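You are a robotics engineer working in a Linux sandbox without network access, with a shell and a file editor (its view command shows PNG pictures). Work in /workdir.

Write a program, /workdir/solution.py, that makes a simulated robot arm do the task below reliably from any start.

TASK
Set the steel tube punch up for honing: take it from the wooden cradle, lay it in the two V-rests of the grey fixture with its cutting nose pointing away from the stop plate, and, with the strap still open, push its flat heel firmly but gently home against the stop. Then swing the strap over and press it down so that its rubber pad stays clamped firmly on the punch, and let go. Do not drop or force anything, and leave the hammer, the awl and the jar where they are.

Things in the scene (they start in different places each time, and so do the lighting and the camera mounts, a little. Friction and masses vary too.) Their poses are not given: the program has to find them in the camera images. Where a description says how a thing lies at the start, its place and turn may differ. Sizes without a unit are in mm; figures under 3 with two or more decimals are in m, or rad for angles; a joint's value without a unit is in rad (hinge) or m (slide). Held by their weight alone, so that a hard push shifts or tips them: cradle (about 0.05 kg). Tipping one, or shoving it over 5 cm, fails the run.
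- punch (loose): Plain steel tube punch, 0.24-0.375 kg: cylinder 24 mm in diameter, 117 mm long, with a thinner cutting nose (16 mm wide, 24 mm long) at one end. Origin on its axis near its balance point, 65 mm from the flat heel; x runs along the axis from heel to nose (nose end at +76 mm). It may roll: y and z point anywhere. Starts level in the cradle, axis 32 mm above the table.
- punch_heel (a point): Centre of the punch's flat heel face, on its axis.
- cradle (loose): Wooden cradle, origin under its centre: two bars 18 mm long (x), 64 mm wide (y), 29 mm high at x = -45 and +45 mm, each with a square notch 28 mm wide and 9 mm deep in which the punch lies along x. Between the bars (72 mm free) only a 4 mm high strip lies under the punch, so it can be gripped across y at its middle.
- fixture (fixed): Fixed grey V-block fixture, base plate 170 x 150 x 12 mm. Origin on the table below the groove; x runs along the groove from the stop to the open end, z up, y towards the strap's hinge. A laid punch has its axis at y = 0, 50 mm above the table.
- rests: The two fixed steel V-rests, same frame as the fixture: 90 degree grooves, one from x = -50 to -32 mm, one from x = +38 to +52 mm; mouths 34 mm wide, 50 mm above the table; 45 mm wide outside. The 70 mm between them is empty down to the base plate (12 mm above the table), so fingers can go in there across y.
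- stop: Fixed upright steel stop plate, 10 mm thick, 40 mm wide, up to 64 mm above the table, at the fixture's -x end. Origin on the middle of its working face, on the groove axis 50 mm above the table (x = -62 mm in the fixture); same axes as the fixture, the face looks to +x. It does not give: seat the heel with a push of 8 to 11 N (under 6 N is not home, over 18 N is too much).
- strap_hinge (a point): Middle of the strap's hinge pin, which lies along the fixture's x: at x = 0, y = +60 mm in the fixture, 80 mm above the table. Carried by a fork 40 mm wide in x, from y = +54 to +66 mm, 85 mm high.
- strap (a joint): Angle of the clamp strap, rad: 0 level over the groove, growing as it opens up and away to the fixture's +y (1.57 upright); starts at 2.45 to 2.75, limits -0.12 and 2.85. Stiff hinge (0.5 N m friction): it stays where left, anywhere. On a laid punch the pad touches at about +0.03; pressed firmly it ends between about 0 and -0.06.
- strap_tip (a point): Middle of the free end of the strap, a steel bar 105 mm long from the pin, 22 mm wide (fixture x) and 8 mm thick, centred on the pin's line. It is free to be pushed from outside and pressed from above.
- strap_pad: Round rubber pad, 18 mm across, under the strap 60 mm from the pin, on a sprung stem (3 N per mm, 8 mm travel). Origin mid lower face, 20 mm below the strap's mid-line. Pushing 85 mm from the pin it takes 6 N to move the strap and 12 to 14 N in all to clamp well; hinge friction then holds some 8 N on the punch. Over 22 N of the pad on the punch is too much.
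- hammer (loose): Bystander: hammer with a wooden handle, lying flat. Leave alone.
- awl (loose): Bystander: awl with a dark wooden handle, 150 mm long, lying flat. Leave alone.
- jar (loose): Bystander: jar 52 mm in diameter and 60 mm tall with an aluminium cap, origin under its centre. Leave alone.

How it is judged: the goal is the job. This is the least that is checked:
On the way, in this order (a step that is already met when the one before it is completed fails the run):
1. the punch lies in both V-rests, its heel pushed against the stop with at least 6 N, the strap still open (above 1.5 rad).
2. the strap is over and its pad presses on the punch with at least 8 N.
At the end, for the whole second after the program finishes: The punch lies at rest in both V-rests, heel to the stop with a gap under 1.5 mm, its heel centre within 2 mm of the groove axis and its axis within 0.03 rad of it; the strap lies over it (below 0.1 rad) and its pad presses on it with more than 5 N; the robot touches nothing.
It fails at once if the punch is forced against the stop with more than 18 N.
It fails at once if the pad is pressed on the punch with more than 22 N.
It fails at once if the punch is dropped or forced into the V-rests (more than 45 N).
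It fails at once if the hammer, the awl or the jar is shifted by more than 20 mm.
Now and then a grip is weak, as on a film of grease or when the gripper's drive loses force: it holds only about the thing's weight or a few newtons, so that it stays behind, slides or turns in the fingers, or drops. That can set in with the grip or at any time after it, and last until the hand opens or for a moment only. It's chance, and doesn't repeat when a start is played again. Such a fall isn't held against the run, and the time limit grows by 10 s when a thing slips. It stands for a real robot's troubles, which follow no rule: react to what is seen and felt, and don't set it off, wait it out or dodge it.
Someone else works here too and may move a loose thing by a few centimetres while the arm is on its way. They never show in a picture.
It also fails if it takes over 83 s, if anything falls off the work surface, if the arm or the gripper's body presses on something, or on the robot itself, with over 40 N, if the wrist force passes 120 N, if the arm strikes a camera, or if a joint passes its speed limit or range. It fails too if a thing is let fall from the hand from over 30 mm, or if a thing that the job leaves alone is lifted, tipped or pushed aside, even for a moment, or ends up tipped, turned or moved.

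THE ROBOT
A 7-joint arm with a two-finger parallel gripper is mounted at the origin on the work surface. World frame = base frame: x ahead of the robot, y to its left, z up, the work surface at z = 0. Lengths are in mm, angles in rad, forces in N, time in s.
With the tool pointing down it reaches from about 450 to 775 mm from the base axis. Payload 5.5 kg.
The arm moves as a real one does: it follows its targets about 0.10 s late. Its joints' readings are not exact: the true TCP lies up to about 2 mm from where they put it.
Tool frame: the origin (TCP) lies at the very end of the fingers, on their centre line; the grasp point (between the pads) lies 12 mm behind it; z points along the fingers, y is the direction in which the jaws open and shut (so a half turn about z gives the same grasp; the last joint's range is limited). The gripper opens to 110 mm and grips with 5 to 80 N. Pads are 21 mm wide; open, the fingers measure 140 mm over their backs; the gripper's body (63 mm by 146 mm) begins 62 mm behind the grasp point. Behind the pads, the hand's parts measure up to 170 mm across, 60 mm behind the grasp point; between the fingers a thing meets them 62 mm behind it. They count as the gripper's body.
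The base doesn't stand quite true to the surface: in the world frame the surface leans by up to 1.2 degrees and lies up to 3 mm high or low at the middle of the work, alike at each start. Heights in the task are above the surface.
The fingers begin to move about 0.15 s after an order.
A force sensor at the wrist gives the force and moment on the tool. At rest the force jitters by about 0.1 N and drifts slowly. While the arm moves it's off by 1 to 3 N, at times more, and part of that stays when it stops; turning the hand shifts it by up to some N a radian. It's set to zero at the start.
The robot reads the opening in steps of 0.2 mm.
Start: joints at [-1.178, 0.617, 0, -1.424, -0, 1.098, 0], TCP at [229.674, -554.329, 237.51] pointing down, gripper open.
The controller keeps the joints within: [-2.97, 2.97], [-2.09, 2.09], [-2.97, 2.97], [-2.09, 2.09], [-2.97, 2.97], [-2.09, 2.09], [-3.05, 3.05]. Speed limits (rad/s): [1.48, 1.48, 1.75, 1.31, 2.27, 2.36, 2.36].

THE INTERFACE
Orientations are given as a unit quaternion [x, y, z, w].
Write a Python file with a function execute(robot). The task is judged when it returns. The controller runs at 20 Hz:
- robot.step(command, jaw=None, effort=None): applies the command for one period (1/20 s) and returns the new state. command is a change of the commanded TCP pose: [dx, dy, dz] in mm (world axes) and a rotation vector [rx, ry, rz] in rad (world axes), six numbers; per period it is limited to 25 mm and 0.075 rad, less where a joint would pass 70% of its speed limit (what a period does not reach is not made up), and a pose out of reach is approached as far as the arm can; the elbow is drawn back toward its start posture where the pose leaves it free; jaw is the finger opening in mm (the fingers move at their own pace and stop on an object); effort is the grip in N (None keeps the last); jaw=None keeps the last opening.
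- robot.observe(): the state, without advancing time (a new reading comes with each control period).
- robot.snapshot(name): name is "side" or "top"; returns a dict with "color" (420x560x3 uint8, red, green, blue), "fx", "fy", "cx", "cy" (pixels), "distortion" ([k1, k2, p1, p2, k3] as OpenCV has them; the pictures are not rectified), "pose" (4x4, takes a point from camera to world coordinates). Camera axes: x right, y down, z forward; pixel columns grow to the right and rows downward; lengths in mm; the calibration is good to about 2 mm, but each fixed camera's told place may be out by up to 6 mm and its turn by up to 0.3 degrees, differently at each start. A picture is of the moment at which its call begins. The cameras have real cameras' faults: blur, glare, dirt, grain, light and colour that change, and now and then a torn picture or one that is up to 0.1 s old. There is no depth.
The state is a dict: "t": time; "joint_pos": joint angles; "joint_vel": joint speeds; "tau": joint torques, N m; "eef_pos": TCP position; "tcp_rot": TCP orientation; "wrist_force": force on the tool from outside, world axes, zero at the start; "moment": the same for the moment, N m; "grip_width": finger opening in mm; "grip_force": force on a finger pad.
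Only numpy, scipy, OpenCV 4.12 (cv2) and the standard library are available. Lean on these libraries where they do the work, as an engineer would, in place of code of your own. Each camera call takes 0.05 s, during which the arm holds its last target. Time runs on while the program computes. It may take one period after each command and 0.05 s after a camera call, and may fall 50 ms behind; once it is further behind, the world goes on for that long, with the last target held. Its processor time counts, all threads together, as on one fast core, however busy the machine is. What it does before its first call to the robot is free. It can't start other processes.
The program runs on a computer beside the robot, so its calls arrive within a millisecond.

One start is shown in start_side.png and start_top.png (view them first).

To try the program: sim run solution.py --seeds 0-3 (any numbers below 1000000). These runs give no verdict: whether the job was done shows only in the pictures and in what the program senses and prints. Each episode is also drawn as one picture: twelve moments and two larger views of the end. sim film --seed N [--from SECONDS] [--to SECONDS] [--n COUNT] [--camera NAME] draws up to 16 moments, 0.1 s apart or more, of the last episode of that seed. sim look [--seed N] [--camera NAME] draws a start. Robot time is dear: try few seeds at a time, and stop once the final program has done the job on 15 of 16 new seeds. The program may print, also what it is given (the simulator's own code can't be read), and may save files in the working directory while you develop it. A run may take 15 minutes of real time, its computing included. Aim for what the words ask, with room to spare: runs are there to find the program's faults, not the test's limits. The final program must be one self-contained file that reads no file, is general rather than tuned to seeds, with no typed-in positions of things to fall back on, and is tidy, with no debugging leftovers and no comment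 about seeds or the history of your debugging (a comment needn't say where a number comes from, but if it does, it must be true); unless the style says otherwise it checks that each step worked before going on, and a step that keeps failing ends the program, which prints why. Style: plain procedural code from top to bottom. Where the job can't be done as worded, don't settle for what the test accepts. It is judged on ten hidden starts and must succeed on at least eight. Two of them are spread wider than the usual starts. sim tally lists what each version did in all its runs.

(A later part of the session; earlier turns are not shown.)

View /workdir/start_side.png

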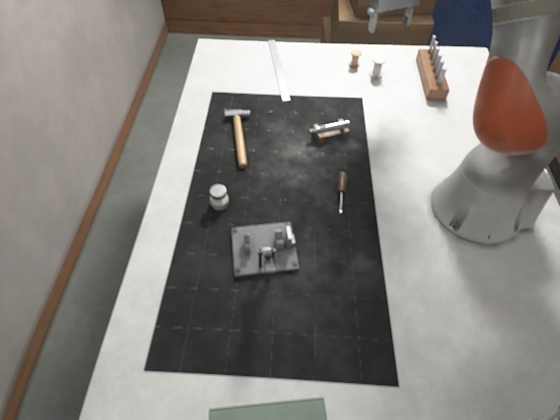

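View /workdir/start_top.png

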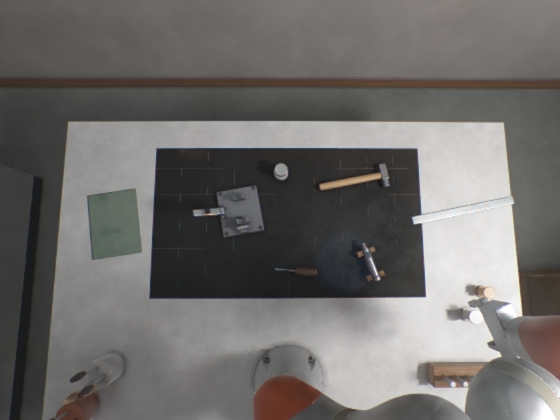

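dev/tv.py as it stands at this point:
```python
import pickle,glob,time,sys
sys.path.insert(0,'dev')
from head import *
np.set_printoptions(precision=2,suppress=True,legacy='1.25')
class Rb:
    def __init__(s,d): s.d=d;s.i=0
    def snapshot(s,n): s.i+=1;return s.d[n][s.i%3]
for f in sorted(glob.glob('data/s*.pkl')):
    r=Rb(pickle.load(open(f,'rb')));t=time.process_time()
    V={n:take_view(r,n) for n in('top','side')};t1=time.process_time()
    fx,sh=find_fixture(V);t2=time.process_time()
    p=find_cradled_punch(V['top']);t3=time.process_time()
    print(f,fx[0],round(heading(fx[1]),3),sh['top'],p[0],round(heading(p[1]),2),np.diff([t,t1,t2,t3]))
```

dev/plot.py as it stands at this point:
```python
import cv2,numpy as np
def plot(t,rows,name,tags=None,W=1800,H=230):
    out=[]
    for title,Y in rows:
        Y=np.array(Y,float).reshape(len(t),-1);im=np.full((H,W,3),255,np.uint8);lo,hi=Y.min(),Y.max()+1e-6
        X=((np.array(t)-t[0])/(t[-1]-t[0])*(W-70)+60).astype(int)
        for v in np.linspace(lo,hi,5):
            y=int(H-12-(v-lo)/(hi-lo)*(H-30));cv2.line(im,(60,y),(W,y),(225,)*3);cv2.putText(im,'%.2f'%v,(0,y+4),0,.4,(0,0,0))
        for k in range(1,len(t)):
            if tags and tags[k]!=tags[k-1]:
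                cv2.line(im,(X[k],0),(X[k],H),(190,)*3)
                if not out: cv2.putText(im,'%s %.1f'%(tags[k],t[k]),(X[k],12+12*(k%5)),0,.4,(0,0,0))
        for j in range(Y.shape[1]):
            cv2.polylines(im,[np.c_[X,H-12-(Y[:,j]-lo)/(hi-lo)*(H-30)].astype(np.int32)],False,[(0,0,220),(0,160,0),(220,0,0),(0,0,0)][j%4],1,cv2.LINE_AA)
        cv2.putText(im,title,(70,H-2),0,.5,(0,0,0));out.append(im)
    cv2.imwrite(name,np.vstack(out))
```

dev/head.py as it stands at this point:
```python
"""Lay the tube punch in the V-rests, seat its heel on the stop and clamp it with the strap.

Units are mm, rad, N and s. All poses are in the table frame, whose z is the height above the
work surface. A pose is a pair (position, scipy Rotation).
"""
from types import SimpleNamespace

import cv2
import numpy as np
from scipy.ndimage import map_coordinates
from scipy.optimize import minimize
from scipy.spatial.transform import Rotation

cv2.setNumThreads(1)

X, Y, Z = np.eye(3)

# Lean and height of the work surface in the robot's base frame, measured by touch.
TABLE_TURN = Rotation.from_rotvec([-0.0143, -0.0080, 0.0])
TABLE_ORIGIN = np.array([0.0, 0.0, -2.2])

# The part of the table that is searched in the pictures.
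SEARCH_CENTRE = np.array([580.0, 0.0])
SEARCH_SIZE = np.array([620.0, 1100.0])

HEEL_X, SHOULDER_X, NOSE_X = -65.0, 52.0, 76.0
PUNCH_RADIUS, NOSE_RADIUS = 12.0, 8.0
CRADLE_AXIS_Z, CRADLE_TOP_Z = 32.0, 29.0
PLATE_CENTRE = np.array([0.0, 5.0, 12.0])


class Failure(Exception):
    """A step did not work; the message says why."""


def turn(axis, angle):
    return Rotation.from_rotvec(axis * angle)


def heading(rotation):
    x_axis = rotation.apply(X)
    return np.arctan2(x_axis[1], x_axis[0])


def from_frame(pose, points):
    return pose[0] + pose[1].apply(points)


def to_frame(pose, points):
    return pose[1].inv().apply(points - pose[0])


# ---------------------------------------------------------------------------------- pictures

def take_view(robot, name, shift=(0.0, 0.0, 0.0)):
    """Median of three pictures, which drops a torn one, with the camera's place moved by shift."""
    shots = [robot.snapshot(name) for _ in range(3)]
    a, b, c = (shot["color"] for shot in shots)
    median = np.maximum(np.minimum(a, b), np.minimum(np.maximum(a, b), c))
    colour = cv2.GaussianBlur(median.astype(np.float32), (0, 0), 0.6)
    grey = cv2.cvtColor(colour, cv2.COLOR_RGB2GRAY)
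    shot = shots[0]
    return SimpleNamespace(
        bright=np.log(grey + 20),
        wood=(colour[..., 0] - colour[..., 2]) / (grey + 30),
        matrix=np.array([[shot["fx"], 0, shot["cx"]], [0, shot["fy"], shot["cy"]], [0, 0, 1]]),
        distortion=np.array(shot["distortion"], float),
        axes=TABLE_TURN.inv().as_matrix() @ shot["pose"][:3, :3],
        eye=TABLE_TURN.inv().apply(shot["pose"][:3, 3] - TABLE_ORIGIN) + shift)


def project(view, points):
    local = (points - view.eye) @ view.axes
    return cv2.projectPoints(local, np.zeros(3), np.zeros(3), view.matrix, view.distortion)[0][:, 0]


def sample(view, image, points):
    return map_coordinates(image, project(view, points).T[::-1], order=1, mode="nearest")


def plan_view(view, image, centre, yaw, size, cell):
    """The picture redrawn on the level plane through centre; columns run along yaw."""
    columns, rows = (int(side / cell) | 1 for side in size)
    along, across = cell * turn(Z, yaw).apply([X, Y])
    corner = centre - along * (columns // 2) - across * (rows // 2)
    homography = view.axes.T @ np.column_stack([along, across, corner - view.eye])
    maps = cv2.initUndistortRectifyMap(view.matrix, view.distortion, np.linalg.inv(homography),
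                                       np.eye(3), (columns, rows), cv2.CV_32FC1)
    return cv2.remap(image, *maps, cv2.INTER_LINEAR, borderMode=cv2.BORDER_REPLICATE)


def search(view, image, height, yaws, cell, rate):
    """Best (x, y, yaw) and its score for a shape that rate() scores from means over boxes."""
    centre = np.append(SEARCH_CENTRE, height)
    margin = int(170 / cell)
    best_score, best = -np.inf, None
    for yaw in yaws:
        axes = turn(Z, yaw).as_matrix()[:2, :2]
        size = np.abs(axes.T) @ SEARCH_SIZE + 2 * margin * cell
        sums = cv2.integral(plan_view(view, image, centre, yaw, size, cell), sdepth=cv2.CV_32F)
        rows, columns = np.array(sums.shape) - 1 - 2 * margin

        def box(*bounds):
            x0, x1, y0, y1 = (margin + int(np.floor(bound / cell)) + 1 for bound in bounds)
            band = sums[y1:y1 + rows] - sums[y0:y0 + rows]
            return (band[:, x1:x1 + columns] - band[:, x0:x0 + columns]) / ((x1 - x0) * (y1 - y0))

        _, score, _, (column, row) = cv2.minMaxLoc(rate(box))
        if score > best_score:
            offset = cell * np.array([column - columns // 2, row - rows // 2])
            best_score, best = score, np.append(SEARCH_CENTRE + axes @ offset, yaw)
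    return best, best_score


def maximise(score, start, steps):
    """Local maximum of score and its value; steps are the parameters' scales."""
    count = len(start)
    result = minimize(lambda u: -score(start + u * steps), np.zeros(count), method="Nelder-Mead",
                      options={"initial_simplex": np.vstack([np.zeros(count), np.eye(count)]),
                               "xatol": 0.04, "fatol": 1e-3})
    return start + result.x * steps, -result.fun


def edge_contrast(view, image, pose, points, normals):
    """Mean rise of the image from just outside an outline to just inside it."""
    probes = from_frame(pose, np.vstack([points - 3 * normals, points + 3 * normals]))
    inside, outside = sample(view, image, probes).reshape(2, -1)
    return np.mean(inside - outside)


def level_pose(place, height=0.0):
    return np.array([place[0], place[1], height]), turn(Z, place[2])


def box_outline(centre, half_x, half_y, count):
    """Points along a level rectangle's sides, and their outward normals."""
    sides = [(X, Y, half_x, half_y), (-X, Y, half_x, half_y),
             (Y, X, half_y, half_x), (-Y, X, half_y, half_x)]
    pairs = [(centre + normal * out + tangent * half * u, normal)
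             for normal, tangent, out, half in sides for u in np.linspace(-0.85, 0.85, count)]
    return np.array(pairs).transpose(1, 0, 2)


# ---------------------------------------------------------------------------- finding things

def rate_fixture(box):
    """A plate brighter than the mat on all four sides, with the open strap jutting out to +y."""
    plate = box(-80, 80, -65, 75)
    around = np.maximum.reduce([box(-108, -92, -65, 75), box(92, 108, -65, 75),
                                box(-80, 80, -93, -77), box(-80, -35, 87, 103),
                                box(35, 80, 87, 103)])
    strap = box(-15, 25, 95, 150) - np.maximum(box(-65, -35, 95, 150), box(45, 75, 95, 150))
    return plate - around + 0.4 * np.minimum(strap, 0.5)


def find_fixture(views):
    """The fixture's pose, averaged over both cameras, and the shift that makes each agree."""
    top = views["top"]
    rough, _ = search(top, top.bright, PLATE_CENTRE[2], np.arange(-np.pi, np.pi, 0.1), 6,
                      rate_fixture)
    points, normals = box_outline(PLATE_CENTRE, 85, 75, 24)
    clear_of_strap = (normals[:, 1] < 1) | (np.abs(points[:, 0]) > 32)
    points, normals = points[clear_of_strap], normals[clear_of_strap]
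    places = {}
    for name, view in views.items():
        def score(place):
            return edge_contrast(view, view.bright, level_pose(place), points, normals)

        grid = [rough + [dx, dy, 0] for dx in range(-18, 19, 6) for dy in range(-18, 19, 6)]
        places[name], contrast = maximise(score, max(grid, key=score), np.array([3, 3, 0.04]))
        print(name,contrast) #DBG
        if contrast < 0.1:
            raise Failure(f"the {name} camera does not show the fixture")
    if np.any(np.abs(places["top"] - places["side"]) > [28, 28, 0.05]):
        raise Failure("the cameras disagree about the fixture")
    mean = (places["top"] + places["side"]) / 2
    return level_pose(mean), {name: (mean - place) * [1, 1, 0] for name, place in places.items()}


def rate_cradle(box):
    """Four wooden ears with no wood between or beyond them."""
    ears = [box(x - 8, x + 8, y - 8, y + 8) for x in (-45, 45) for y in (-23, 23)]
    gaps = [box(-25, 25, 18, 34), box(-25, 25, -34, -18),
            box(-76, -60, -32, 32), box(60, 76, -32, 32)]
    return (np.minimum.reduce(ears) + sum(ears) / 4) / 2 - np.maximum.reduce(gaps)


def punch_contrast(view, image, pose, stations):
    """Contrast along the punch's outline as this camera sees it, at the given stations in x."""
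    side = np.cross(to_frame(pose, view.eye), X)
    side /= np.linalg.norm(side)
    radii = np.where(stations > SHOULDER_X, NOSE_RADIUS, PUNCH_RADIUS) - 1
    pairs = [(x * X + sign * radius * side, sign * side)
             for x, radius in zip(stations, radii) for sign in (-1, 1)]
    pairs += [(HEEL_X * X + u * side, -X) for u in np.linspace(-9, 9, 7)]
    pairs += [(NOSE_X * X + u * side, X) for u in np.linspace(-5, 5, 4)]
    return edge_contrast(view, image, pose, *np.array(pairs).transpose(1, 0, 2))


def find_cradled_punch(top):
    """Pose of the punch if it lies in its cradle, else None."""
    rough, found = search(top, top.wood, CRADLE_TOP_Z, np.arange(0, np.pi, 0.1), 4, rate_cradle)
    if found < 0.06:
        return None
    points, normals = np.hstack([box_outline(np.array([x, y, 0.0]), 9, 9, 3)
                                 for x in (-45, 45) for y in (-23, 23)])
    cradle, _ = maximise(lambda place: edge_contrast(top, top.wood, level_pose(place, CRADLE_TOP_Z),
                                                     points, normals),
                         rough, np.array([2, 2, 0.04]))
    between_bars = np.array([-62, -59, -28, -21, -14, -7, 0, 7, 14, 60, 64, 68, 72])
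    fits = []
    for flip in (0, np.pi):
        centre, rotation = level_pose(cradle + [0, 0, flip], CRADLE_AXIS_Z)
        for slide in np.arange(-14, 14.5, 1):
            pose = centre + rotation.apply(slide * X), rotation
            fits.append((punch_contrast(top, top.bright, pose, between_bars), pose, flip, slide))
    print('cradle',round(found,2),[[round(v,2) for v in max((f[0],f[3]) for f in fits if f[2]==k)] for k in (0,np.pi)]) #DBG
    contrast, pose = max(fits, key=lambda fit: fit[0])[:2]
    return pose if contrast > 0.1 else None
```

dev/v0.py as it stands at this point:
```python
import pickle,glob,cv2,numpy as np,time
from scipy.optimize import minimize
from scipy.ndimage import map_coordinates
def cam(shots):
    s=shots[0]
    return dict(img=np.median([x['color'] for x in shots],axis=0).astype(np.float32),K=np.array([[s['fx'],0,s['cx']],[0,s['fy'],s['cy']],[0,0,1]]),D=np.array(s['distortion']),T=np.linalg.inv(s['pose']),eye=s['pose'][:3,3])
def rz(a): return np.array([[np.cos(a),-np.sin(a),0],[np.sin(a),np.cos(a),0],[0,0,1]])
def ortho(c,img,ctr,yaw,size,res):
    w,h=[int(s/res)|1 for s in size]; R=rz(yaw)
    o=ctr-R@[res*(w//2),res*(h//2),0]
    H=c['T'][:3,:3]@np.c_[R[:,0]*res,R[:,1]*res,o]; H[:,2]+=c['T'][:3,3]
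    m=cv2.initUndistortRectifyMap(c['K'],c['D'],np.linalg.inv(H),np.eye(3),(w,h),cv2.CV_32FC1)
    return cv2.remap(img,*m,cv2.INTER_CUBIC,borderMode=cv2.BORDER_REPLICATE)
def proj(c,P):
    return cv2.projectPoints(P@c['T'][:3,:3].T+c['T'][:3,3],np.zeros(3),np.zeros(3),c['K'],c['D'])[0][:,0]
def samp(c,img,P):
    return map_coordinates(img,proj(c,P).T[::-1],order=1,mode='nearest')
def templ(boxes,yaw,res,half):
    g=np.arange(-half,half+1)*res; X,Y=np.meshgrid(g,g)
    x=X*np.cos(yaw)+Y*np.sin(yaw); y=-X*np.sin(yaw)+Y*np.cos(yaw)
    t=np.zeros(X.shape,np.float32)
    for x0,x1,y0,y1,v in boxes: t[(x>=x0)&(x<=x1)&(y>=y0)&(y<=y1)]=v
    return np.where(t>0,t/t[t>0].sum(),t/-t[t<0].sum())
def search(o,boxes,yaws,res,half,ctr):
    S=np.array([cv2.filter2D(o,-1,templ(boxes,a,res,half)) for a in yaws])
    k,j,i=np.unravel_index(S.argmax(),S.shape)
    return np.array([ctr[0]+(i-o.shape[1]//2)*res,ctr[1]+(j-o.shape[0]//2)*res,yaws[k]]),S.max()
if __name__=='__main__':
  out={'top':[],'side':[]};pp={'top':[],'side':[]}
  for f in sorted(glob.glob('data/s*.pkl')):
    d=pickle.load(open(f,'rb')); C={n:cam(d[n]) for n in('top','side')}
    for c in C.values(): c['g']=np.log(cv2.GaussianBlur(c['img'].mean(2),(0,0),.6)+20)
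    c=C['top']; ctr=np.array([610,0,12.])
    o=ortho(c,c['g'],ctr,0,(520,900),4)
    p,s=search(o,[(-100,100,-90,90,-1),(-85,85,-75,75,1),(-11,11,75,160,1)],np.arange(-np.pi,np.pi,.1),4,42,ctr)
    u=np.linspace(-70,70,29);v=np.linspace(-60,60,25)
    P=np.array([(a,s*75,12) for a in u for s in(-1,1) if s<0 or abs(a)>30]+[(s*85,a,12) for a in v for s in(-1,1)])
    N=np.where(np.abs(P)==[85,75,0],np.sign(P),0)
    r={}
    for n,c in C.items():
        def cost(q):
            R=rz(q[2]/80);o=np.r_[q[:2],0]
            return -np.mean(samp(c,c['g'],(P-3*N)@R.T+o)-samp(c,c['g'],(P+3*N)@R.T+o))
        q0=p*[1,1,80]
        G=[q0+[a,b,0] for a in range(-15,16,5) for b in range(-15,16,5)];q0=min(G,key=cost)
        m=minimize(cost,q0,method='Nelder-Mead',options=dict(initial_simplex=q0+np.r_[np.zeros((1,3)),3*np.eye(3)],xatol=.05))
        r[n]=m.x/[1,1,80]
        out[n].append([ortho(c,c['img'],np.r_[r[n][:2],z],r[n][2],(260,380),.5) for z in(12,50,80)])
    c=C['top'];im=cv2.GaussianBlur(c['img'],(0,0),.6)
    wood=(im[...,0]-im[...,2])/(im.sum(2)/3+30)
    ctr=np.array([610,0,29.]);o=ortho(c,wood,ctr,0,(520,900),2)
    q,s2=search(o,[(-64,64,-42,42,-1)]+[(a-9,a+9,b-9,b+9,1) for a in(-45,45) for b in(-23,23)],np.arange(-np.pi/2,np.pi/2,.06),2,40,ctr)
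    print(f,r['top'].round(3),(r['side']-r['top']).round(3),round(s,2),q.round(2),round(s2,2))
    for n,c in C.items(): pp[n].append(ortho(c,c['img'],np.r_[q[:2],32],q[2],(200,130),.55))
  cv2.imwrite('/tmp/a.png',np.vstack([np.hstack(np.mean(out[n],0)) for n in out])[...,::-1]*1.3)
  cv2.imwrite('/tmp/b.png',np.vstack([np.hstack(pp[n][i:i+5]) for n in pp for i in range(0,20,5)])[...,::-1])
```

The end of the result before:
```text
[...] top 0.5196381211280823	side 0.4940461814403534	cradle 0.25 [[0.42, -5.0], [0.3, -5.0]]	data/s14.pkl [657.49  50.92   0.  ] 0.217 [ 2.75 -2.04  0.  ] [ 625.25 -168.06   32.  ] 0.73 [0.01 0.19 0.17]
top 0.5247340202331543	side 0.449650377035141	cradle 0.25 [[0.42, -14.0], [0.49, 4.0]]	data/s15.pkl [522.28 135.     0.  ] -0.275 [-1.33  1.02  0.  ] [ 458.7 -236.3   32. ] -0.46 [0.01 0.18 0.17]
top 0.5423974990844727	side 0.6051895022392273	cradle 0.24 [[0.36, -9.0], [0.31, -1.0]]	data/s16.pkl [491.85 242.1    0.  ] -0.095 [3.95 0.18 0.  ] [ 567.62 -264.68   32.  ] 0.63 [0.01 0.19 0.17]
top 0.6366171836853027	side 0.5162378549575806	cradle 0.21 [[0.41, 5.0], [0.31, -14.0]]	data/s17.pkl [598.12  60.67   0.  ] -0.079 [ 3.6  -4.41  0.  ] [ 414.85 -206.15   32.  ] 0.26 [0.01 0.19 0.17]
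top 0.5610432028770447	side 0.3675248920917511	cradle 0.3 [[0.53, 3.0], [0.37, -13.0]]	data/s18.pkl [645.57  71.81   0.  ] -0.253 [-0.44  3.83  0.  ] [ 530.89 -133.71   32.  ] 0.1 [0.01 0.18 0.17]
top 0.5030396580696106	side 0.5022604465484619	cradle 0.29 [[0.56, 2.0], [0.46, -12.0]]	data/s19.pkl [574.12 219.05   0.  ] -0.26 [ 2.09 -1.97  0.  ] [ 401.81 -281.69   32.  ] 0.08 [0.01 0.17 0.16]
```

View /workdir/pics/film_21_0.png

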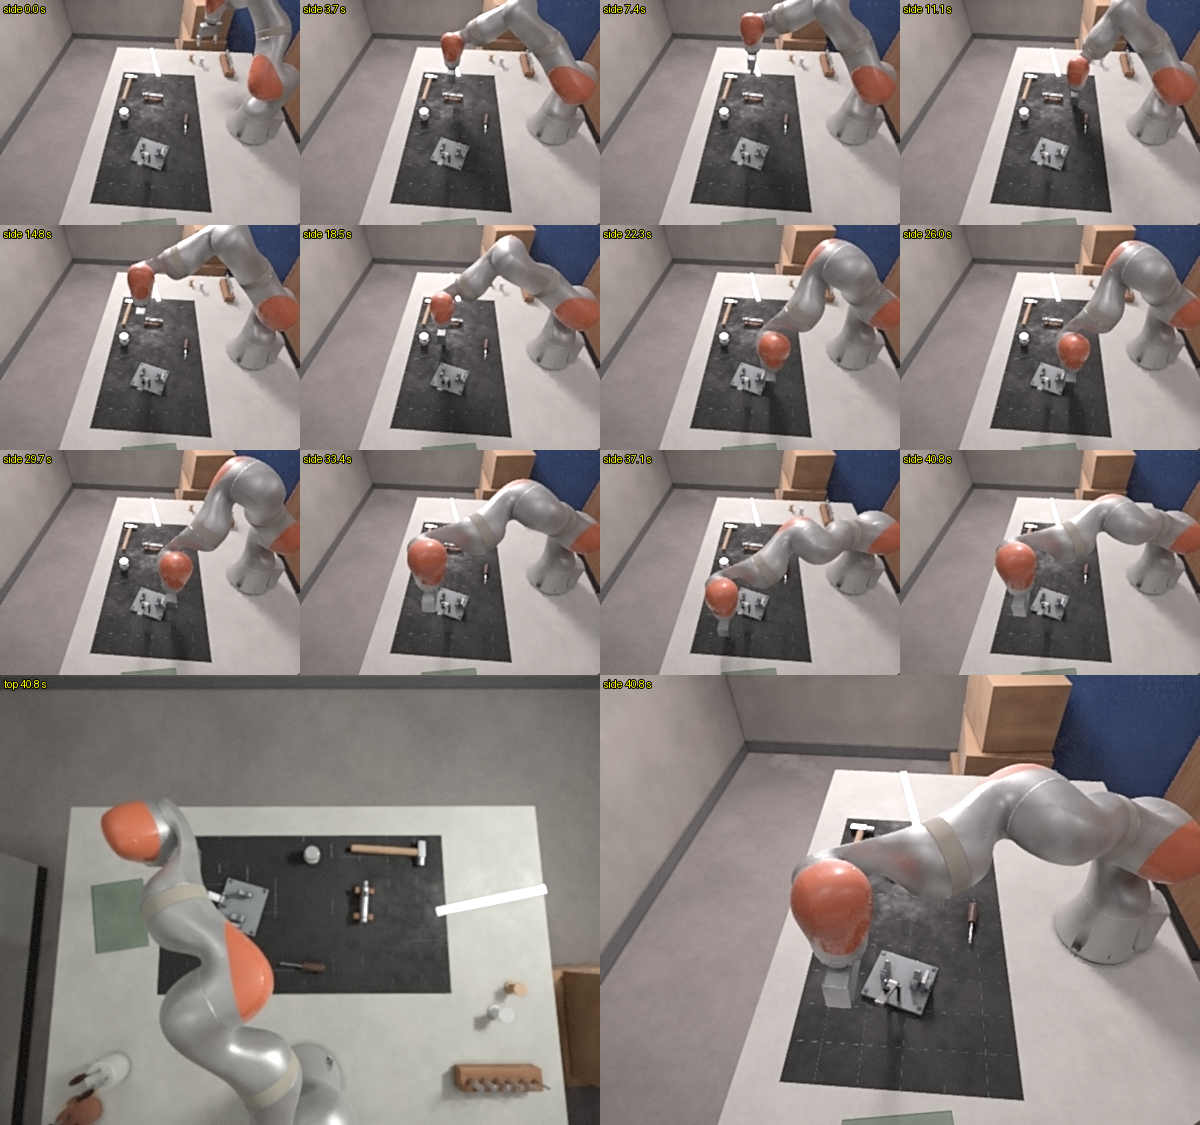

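```bash
cd /workdir; sed -i 's/TABLE_TURN = .*/TABLE_TURN = Rotation.from_rotvec([-0.0144, -0.0084, 0.0])/; s/0.0, 0.0, -2.2/0.0, 0.0, -2.4/' dev/head.py
python3 - <<'E'
s=open('dev/head.py').read()
i=s.index('def punch_contrast')
s=s[:i]+'''def punch_outline(view, pose, stations):
    """Outline points and normals of the punch as this camera sees it, at given stations in x."""
    side = np.cross(to_frame(pose, view.eye), X)
    side /= np.linalg.norm(side)
    radii = np.where(stations > SHOULDER_X, NOSE_RADIUS, PUNCH_RADIUS) - 0.5
    pairs = [(x * X + sign * radius * side, sign * side)
             for x, radius in zip(stations, radii) for sign in (-1, 1)]
    pairs += [(HEEL_X * X + u * side, -X) for u in np.linspace(-9, 9, 7)]
    pairs += [(NOSE_X * X + u * side, X) for u in np.linspace(-5, 5, 5)]
    return np.array(pairs).transpose(1, 0, 2)


def without_highlights(view, image, pose):
    """The picture clipped to the range between the punch's surroundings and its duller parts."""
    body = [(x, y, 0) for x in range(-54, 55, 6) for y in (-6, -2, 2, 6)]
    around = [(x, y, 0) for x in (-75, -20, -10, 0, 10, 20, 75) for y in (-26, -20, 20, 26)]
    high = np.percentile(sample(view, image, from_frame(pose, body)), 35)
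    low = np.percentile(sample(view, image, from_frame(pose, around)), 60)
    return np.clip(image, low, max(high, low))


def find_cradled_punch(top):
    """Pose of the punch if it lies in its cradle, else None."""
    rough, found = search(top, top.wood, CRADLE_TOP_Z, np.arange(0, np.pi, 0.1), 4, rate_cradle)
    if found < 0.06:
        return None
    ears = np.array([(x + dx, y + dy, 0) for x in (-45, 45) for y in (-23, 23)
                     for dx in (-8, -4, 0, 4, 8) for dy in (-8, -4, 0, 4, 8)])
    cradle, _ = maximise(
        lambda place: sample(top, top.wood, from_frame(level_pose(place, CRADLE_TOP_Z), ears)).mean(),
        rough, np.array([2, 2, 0.04]))
    image = without_highlights(top, top.bright, level_pose(cradle, CRADLE_AXIS_Z))
    clear_of_bars = np.array([-63, -61, -59, -57, -24, -12, 0, 12, 24, 62, 65, 68, 71, 74])
    fits = []
    for flip in (0, np.pi):
        centre, rotation = level_pose(cradle + [0, 0, flip], CRADLE_AXIS_Z)
        outline = punch_outline(top, (centre, rotation), clear_of_bars)
        for slide in range(-14, 15):
            for aside in (-2, 0, 2):
                pose = centre + rotation.apply([slide, aside, 0]), rotation
                fits.append((edge_contrast(top, image, pose, *outline), pose, flip, slide,aside))
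    print('cradle',round(found,2),[[round(v,2) for v in max((f[0],f[3],f[4]) for f in fits if f[2]==k)] for k in (0,np.pi)]) #DBG
    contrast, pose = max(fits, key=lambda fit: fit[0])[:2]
    return pose if contrast > 0.08 else None
'''
s=s.replace("        print(name,contrast) #DBG\n","")
open('dev/head.py','w').write(s)
E
cat >> dev/tv.py <<'E'
    d=r.d['top'][0]['color'];im=np.dstack([plan_view(V['top'],d[...,k].copy(),p[0],heading(p[1]),(200,110),.55) for k in(2,1,0)])
    pts=np.array([(-65,-12),(52,-12),(52,-8),(76,-8),(76,8),(52,8),(52,12),(-65,12)])/.55+[im.shape[1]//2,im.shape[0]//2]
    cv2.polylines(im,[pts.round().astype(np.int32)],True,(0,255,0));O=globals().get('O',[])+[im]
cv2.imwrite('/tmp/b.png',np.vstack([np.hstack(O[i:i+5]) for i in range(0,20,5)]))
E
python3 dev/tv.py | paste - -
```

View /tmp/b.png

```text
cradle 0.28 [[0.23, -10, 0], [0.34, 0, 0]]	data/s00.pkl [634.06 208.1    0.  ] 0.271 [ 1.69 -3.6   0.  ] [ 490.48 -327.41   32.  ] -0.11 [0.02 0.22 0.18]
cradle 0.28 [[0.38, -12, 2], [0.47, 2, -2]]	data/s01.pkl [578.86 217.11   0.  ] -0.29 [-3.73  1.65  0.  ] [ 592.26 -208.19   32.  ] -0.07 [0.21 0.17 0.18]
cradle 0.34 [[0.46, -11, 2], [0.59, 1, -2]]	data/s02.pkl [563.12 150.13   0.  ] -0.244 [1.28 3.6  0.  ] [ 608.65 -171.98   32.  ] -0.43 [0.09 0.17 0.18]
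cradle 0.26 [[0.32, -14, 2], [0.37, 5, -2]]	data/s03.pkl [616.84 153.14   0.  ] 0.049 [-0.01  1.83 -0.  ] [ 532.24 -197.61   32.  ] -0.43 [0.05 0.17 0.21]
cradle 0.26 [[0.3, -14, 2], [0.4, 6, -2]]	data/s04.pkl [548.32 243.61   0.  ] -0.252 [1.82 2.37 0.  ] [ 554.94 -150.46   32.  ] -0.06 [0.01 0.17 0.18]
cradle 0.17 [[0.22, -7, 2], [0.25, -4, -2]]	data/s05.pkl [578.8   94.01   0.  ] -0.129 [0.98 0.95 0.  ] [ 507.95 -367.77   32.  ] -0.59 [0.01 0.17 0.17]
cradle 0.26 [[0.46, 5, -2], [0.36, -14, 2]]	data/s06.pkl [561.84 136.52   0.  ] -0.074 [ 1.88  3.08 -0.  ] [ 518.14 -244.76   32.  ] 0.09 [0.01 0.17 0.17]
cradle 0.26 [[0.39, -8, 2], [0.45, -1, -2]]	data/s07.pkl [523.38 163.45   0.  ] 0.171 [-2.28 -1.89 -0.  ] [ 455.42 -293.57   32.  ] -0.59 [0.01 0.18 0.18]
cradle 0.27 [[0.42, -7, 0], [0.3, -4, 0]]	data/s08.pkl [673.32  56.85   0.  ] 0.171 [-3.01  5.81  0.  ] [ 500.14 -156.74   32.  ] 0.44 [0.01 0.2  0.18]
cradle 0.27 [[0.34, -14, 2], [0.44, 6, -2]]	data/s09.pkl [506.07 216.92   0.  ] -0.161 [1.58 2.85 0.  ] [ 493.9  -248.41   32.  ] -0.15 [0.01 0.22 0.21]
cradle 0.24 [[0.44, -3, -2], [0.3, -6, 2]]	data/s10.pkl [630.27  63.17   0.  ] -0.211 [-0.44  5.07  0.  ] [ 425.41 -345.35   32.  ] 0.47 [0.05 0.23 0.24]
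cradle 0.29 [[0.28, -14, 0], [0.41, 3, -2]]	data/s11.pkl [479.46  89.9    0.  ] -0.19 [ 0.51 -1.09  0.  ] [ 568.45 -232.26   32.  ] -0.05 [0.05 0.24 0.19]
cradle 0.17 [[0.12, -14, 2], [0.21, 8, -2]]	data/s12.pkl [581.22  66.35   0.  ] -0.279 [ 6.28 -0.49  0.  ] [ 465.34 -237.09   32.  ] -0.8 [0.2  0.26 0.27]
cradle 0.29 [[0.26, -14, 2], [0.35, 5, -2]]	data/s13.pkl [610.92  61.88   0.  ] -0.14 [-4.06 -0.94  0.  ] [ 488.27 -125.14   32.  ] -0.35 [0.05 0.19 0.19]
cradle 0.25 [[0.34, -3, 0], [0.24, -7, 2]]	data/s14.pkl [657.51  50.95   0.  ] 0.216 [ 2.77 -2.01  0.  ] [ 623.89 -167.58   32.  ] 0.75 [0.01 0.2  0.19]
cradle 0.25 [[0.26, -11, 2], [0.37, 1, -2]]	data/s15.pkl [522.28 135.     0.  ] -0.275 [-1.33  1.02  0.  ] [ 457.86 -236.23   32.  ] -0.48 [0.02 0.2  0.23]
cradle 0.24 [[0.37, -7, -2], [0.27, -3, 2]]	data/s16.pkl [491.85 242.13   0.  ] -0.095 [3.92 0.18 0.  ] [ 568.37 -265.78   32.  ] 0.68 [0.01 0.19 0.2 ]
cradle 0.21 [[0.23, 2, -2], [0.16, -12, 2]]	data/s17.pkl [598.14  60.73   0.  ] -0.079 [ 3.61 -4.35  0.  ] [ 413.96 -207.92   32.  ] 0.24 [0.03 0.19 0.19]
cradle 0.3 [[0.51, 0, 0], [0.37, -11, 2]]	data/s18.pkl [645.59  71.84   0.  ] -0.253 [-0.42  3.86  0.  ] [ 530.41 -132.76   32.  ] 0.11 [0.02 0.24 0.21]
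cradle 0.29 [[0.38, -1, -2], [0.29, -8, 2]]	data/s19.pkl [574.13 219.03   0.  ] -0.26 [ 2.09 -1.95  0.  ] [ 401.23 -282.03   32.  ] 0.07 [0.01 0.19 0.19]
```

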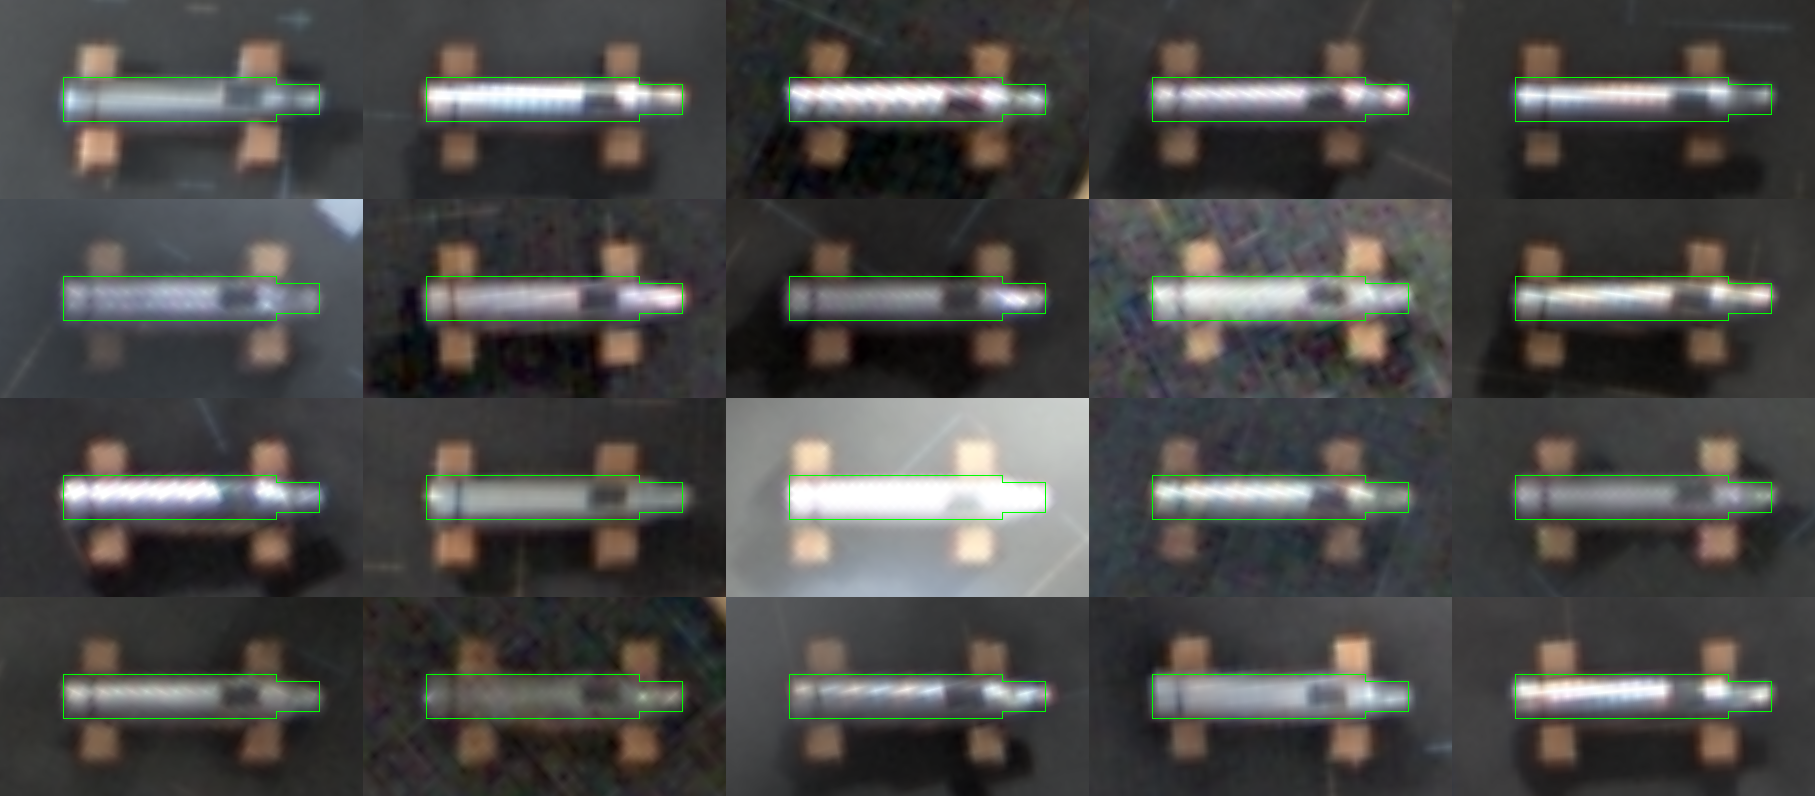

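```bash
cd /workdir; python3 - <<'E'
s=open('dev/head.py').read()
i=s.index("            for aside in (-2, 0, 2):")
s=s[:i]+'''            contrast = max(edge_contrast(top, image, (centre + rotation.apply([slide, aside, 0]),
                                                      rotation), *outline) for aside in (-2, 0, 2))
            fits.append((contrast, (centre + rotation.apply(slide * X), rotation)))
    contrast, pose = max(fits, key=lambda fit: fit[0])
    return pose if contrast > 0.08 else None


def has_moved(before, after, punch):
    """Whether the punch's surroundings in one camera's later view are off their earlier place."""
    centre, yaw, cell = punch[0], heading(punch[1]), 2.0
    match = 0
    for layer in ("bright", "wood"):
        patch = plan_view(before, getattr(before, layer), centre, yaw, (170, 76), cell)
        field = plan_view(after, getattr(after, layer), centre, yaw, (250, 156), cell)
        match = match + cv2.matchTemplate(field, patch, cv2.TM_CCOEFF_NORMED) / 2
    _, likeness, _, peak = cv2.minMaxLoc(match)
    shift = cell * np.linalg.norm(np.array(peak) - np.array(match.shape[::-1]) // 2)
    print('moved?',likeness,shift) #DBG
    return likeness < 0.35 or shift > 5
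'''
open('dev/head.py','w').write(s)
E
cat > dev/body.py <<'E'


# ------------------------------------------------------------------------------------ motion
PERIOD=0.05
DOWN = turn(Y, np.pi)
def read(arm, state):
    inverse = TABLE_TURN.inv()
    arm.time = state["t"]
    arm.joints = np.array(state["joint_pos"])
    arm.tcp = inverse.apply(np.array(state["eef_pos"]) - TABLE_ORIGIN)
    arm.attitude = inverse * Rotation.from_quat(state["tcp_rot"])
    arm.force = inverse.apply(np.array(state["wrist_force"]))
    arm.moment = inverse.apply(np.array(state["moment"]))
    arm.width = state["grip_width"]
    arm.grip = state["grip_force"]

def step(arm, shift=np.zeros(3), rotation=None, jaw=None, effort=None):
    rotation = arm.rotation if rotation is None else rotation
    spin = (rotation * arm.rotation.inv()).as_rotvec()
    command = TABLE_TURN.apply([shift, spin]).ravel()
    arm.position, arm.rotation = arm.position + shift, rotation
    read(arm, arm.robot.step(command, jaw=jaw, effort=effort))

def hold(arm, periods):
    readings=[]
    for _ in range(periods):
        step(arm); readings.append(arm.force)
    return np.mean(readings[-4:],axis=0)

def move(arm, position, rotation=None, speed=300):
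    start, start_rotation = arm.position, arm.rotation
    rotation = start_rotation if rotation is None else rotation
    spin = (rotation * start_rotation.inv()).as_rotvec()
    d=np.linalg.norm(position-start)
    duration = max(1.5*d/speed, 1.5*np.linalg.norm(spin)/1.2, np.sqrt(6*d/1200), 0.2)
    for u in np.linspace(0,1,int(duration/PERIOD)+2)[1:]:
        u=u*u*(3-2*u)
        step(arm,start+u*(position-start)-arm.position,Rotation.from_rotvec(spin*u)*start_rotation)

def close(arm,effort):
    zero=hold(arm,4); side=arm.rotation.apply(Y); jaw=arm.width; p0=arm.position
    while jaw>18:
        jaw-=1.2
        f=(arm.force-zero)@side
        step(arm, side*(np.sign(f)*0.6 if abs(f)>0.7 and arm.width>25 else 0), jaw=jaw, effort=5)
    hold(arm,3)
    step(arm,jaw=0,effort=effort); hold(arm,6)
    print('closed',arm.width,arm.grip,arm.position-p0,arm.force-zero)

def strap_pose(fixture,a):
    lean=np.interp(a,[0.2,1.6],[-0.26,0.35])
    rad=np.array([0,-np.cos(a),np.sin(a)]); out=np.array([0,np.sin(a),np.cos(a)])
    up=np.array([0,np.sin(lean),np.cos(lean)]); n=np.array([0,-np.cos(lean),np.sin(lean)])
    pin=np.array([0,60,80.])
    if a>np.pi/2+lean:
        contact=pin+105*rad+4*out; overlap=np.interp(a,[np.pi/2+lean,2.9],[17,30])
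    else: contact=pin+88*rad+4*out; overlap=0
    R=turn(X,-lean)*turn(Z,np.pi/2)*DOWN
    return from_frame(fixture,contact-overlap*up-10.5*n),fixture[1]*R,contact-pin

def execute(robot):
    arm=SimpleNamespace(robot=robot); read(arm,robot.observe()); arm.position,arm.rotation=arm.tcp,arm.attitude
    views={n:take_view(robot,n) for n in('top','side')}
    fixture,shifts=find_fixture(views)
    for n in views: views[n].eye+=shifts[n]
    punch=find_cradled_punch(views['top']); print(fixture[0],heading(fixture[1]),punch[0],heading(punch[1]),shifts)
    robot.tag='go';step(arm,jaw=56,effort=20)
    move(arm,punch[0]*[1,1,0]+100*Z,punch[1]*DOWN)
    has_moved(views['side'],take_view(robot,'side',shifts['side']),punch)
    robot.tag='down';move(arm,punch[0]+16*Z);move(arm,punch[0]-12*Z,speed=30)
    robot.tag='close';close(arm,50)
    robot.tag='lift';f0=hold(arm,3);m0=arm.moment;move(arm,arm.position+8*Z,speed=30);print('weight',hold(arm,6)-f0,arm.moment-m0)
    move(arm,arm.position*[1,1,0]+76*Z)
    robot.tag='carry';move(arm,from_frame(fixture,[14,0,76]),fixture[1]*DOWN)
    robot.keep('hover')
    robot.tag='lower';move(arm,from_frame(fixture,[14,0,52]),speed=60);f0=hold(arm,6)
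    loc=lambda v:fixture[1].inv().apply(v)
    for k in range(200):
        f=loc(arm.force-f0)
        if f[2]>2:
            print('touch',to_frame(fixture,arm.tcp),f,end=' ');f=loc(hold(arm,3)-f0);print(f)
            if abs(f[1])<0.3*f[2]:break
            step(arm,fixture[1].apply([0,np.sign(f[1])*1.2,0.2]));hold(arm,3)
        else: step(arm,-.12*Z)
    robot.tag='release';step(arm,jaw=32);hold(arm,8)
    robot.tag='regrip';close(arm,6);f0=hold(arm,4)
    robot.tag='push'
    for k in range(250):
        f=loc(arm.force-f0)
        if f[0]>5:break
        step(arm,fixture[1].apply([-.1,.004*f[1],.004*f[2]]))
    print('stop',to_frame(fixture,arm.tcp),f,loc(hold(arm,5)-f0))
    robot.tag='back';step(arm,fixture[1].apply([.4,0,0]));hold(arm,3);step(arm,effort=25);hold(arm,5)
    robot.tag='seat'
    for k in range(100):
        f=loc(arm.force-f0)
        if f[0]>9.5:break
        step(arm,fixture[1].apply([-.02,.004*f[1],.004*f[2]]))
    print('seat',to_frame(fixture,arm.tcp),f,loc(hold(arm,8)-f0))
    p=to_frame(fixture,arm.tcp);fixture=(from_frame(fixture,[0,p[1],p[2]-38]),fixture[1])
    robot.tag='off';step(arm,jaw=40);hold(arm,6);move(arm,arm.position*[1,1,0]+175*Z);robot.keep('laid');step(arm,jaw=0)
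    p,R,_=strap_pose(fixture,2.92);robot.tag='tostrap'
    move(arm,p*[1,1,0]+185*Z,R);move(arm,p);f0=hold(arm,5);robot.keep('behind')
    robot.tag='swing';a=2.92
    while a>-0.1:
        a-=np.interp(a,[.06,.3,2.3,2.4],[.003,.025,.025,.012])
        p,R,r=strap_pose(fixture,a);step(arm,p-arm.position,R)
        tq=np.cross(r,loc(f0-arm.force))[0]/1000
        robot.extra=(a,tq)
        if a<.15:robot.tag='press'
        if a<.15 and tq>1.15 or np.linalg.norm(arm.force-f0)>30:break
    print('press',a,tq,loc(hold(arm,8)-f0));robot.keep('press')
    robot.tag='leave';move(arm,arm.position+8*Z,speed=20);move(arm,arm.position+[0,-100,80]);hold(arm,10);robot.keep('end')
E
cat > dev/wrap.py <<'E'


import pickle as _pk, traceback as _tb, sys as _sys
_execute=execute
class _Log:
    def __init__(s,r): s.r=r;s.L=[];s.P=[];s.tag=None;s.extra=(0,0);s.id=None
    def observe(s): return s.r.observe()
    def snapshot(s,n):
        p=s.r.snapshot(n);s.P.append((s.r.observe()['t'],n,p));return p
    def keep(s,name):
        for n in('top','side'): s.snapshot(n)
    def step(s,c,jaw=None,effort=None):
        f=_sys._getframe(1);names=[]
        while f.f_code.co_name!='execute': names.append(f.f_code.co_name);f=f.f_back
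        names=[n for n in names if n not in('step','hold','move','travel')]
        tag=s.tag or (names[0] if names else 'main')
        jaw,effort=_hook(s,tag,jaw,effort)
        st=s.r.step(c,jaw=jaw,effort=effort);s.L.append(dict(st,tag=tag,extra=s.extra));return st
def _hook(s,tag,jaw,effort): return jaw,effort
def execute(robot):
    np.set_printoptions(precision=2,suppress=True,legacy='1.25')
    r=_Log(robot)
    try:_execute(r)
    except Exception: print(_tb.format_exc())
    name='/workdir/logs/%d.pkl'%int(abs(r.P[0][2]['pose'][0,3])*1e3%1e6)
    _pk.dump((r.L,r.P),open(name,'wb'));print(name)
E
cat > dev/show.py <<'E'
import pickle,sys,numpy as np,cv2
sys.path.insert(0,'dev')
from plot import plot
from scipy.spatial.transform import Rotation as Ro
L,P=pickle.load(open('logs/%s.pkl'%sys.argv[1],'rb'))
if len(sys.argv)>2:L=[l for l in L if float(sys.argv[2])<=l['t']<=float(sys.argv[3])]
g=lambda k:np.array([l[k] for l in L])
plot(g('t'),[('F',g('wrist_force')),('M',g('moment')),('p',g('eef_pos')-g('eef_pos')[-1]),('w,grip',np.c_[g('grip_width'),g('grip_force')]),('extra',g('extra'))],'/tmp/p.png',list(g('tag')),H=270)
E
mkdir -p logs; cat dev/head.py dev/body.py dev/wrap.py > dev/t.py; sim run dev/t.py --seeds 0 --film
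```

```text
seed 0: ran (47.6 s, 0.5 s of it while the program computed)
  peaks (forces smoothed over 0.04 s; joint_speed as a share of its limit): {'wrist_N': 16.21, 'joint_speed': 0.56}
  printed:
    [578.9  217.08   0.  ] -0.29037600175752415 [ 588.61 -204.56   32.  ] -0.07414091463918938 {'top': array([-3.76,  1.64,  0.  ]), 'side': array([ 3.76, -1.64, -0.  ])}
    moved? 0.991169810295105 0.0
    closed 23.220000000000002 49.999163897009566 [0. 0. 0.] [-0.19 -0.46  0.88]
    weight [ 0.16  0.54 -4.64] [ 0.11 -0.05 -0.04]
    touch [13.91 -0.14 41.43] [-0.44 -1.69  3.01] [-0.59 -2.61  4.49]
    touch [13.92 -1.36 40.2 ] [-0.4  -2.35  2.99] [-0.72 -3.19  4.73]
    touch [13.91 -2.52 39.06] [-0.12 -1.51  2.63] [-0.34 -2.52  4.01]
    touch [13.92 -3.6  38.33] [-0.29  0.68  2.41] [-0.48  0.61  3.88]
    closed 23.76 5.997695401310921 [0. 0. 0.] [ 0.24  0.38 -0.16]
    stop [ 4.14 -3.5  38.23] [ 5.19  0.   -2.2 ] [ 6.38  0.09 -2.65]
    seat [ 4.08 -3.48 38.19] [ 9.65  0.09 -1.48] [ 9.86  0.02 -1.44]
    press -0.04982621874704245 1.1785889624060626 [-8.04 -2.25 14.07]
    /workdir/logs/419878.pkl
seed 0 drawn, picture: /workdir/pics/film_22_0.png
1 run
```

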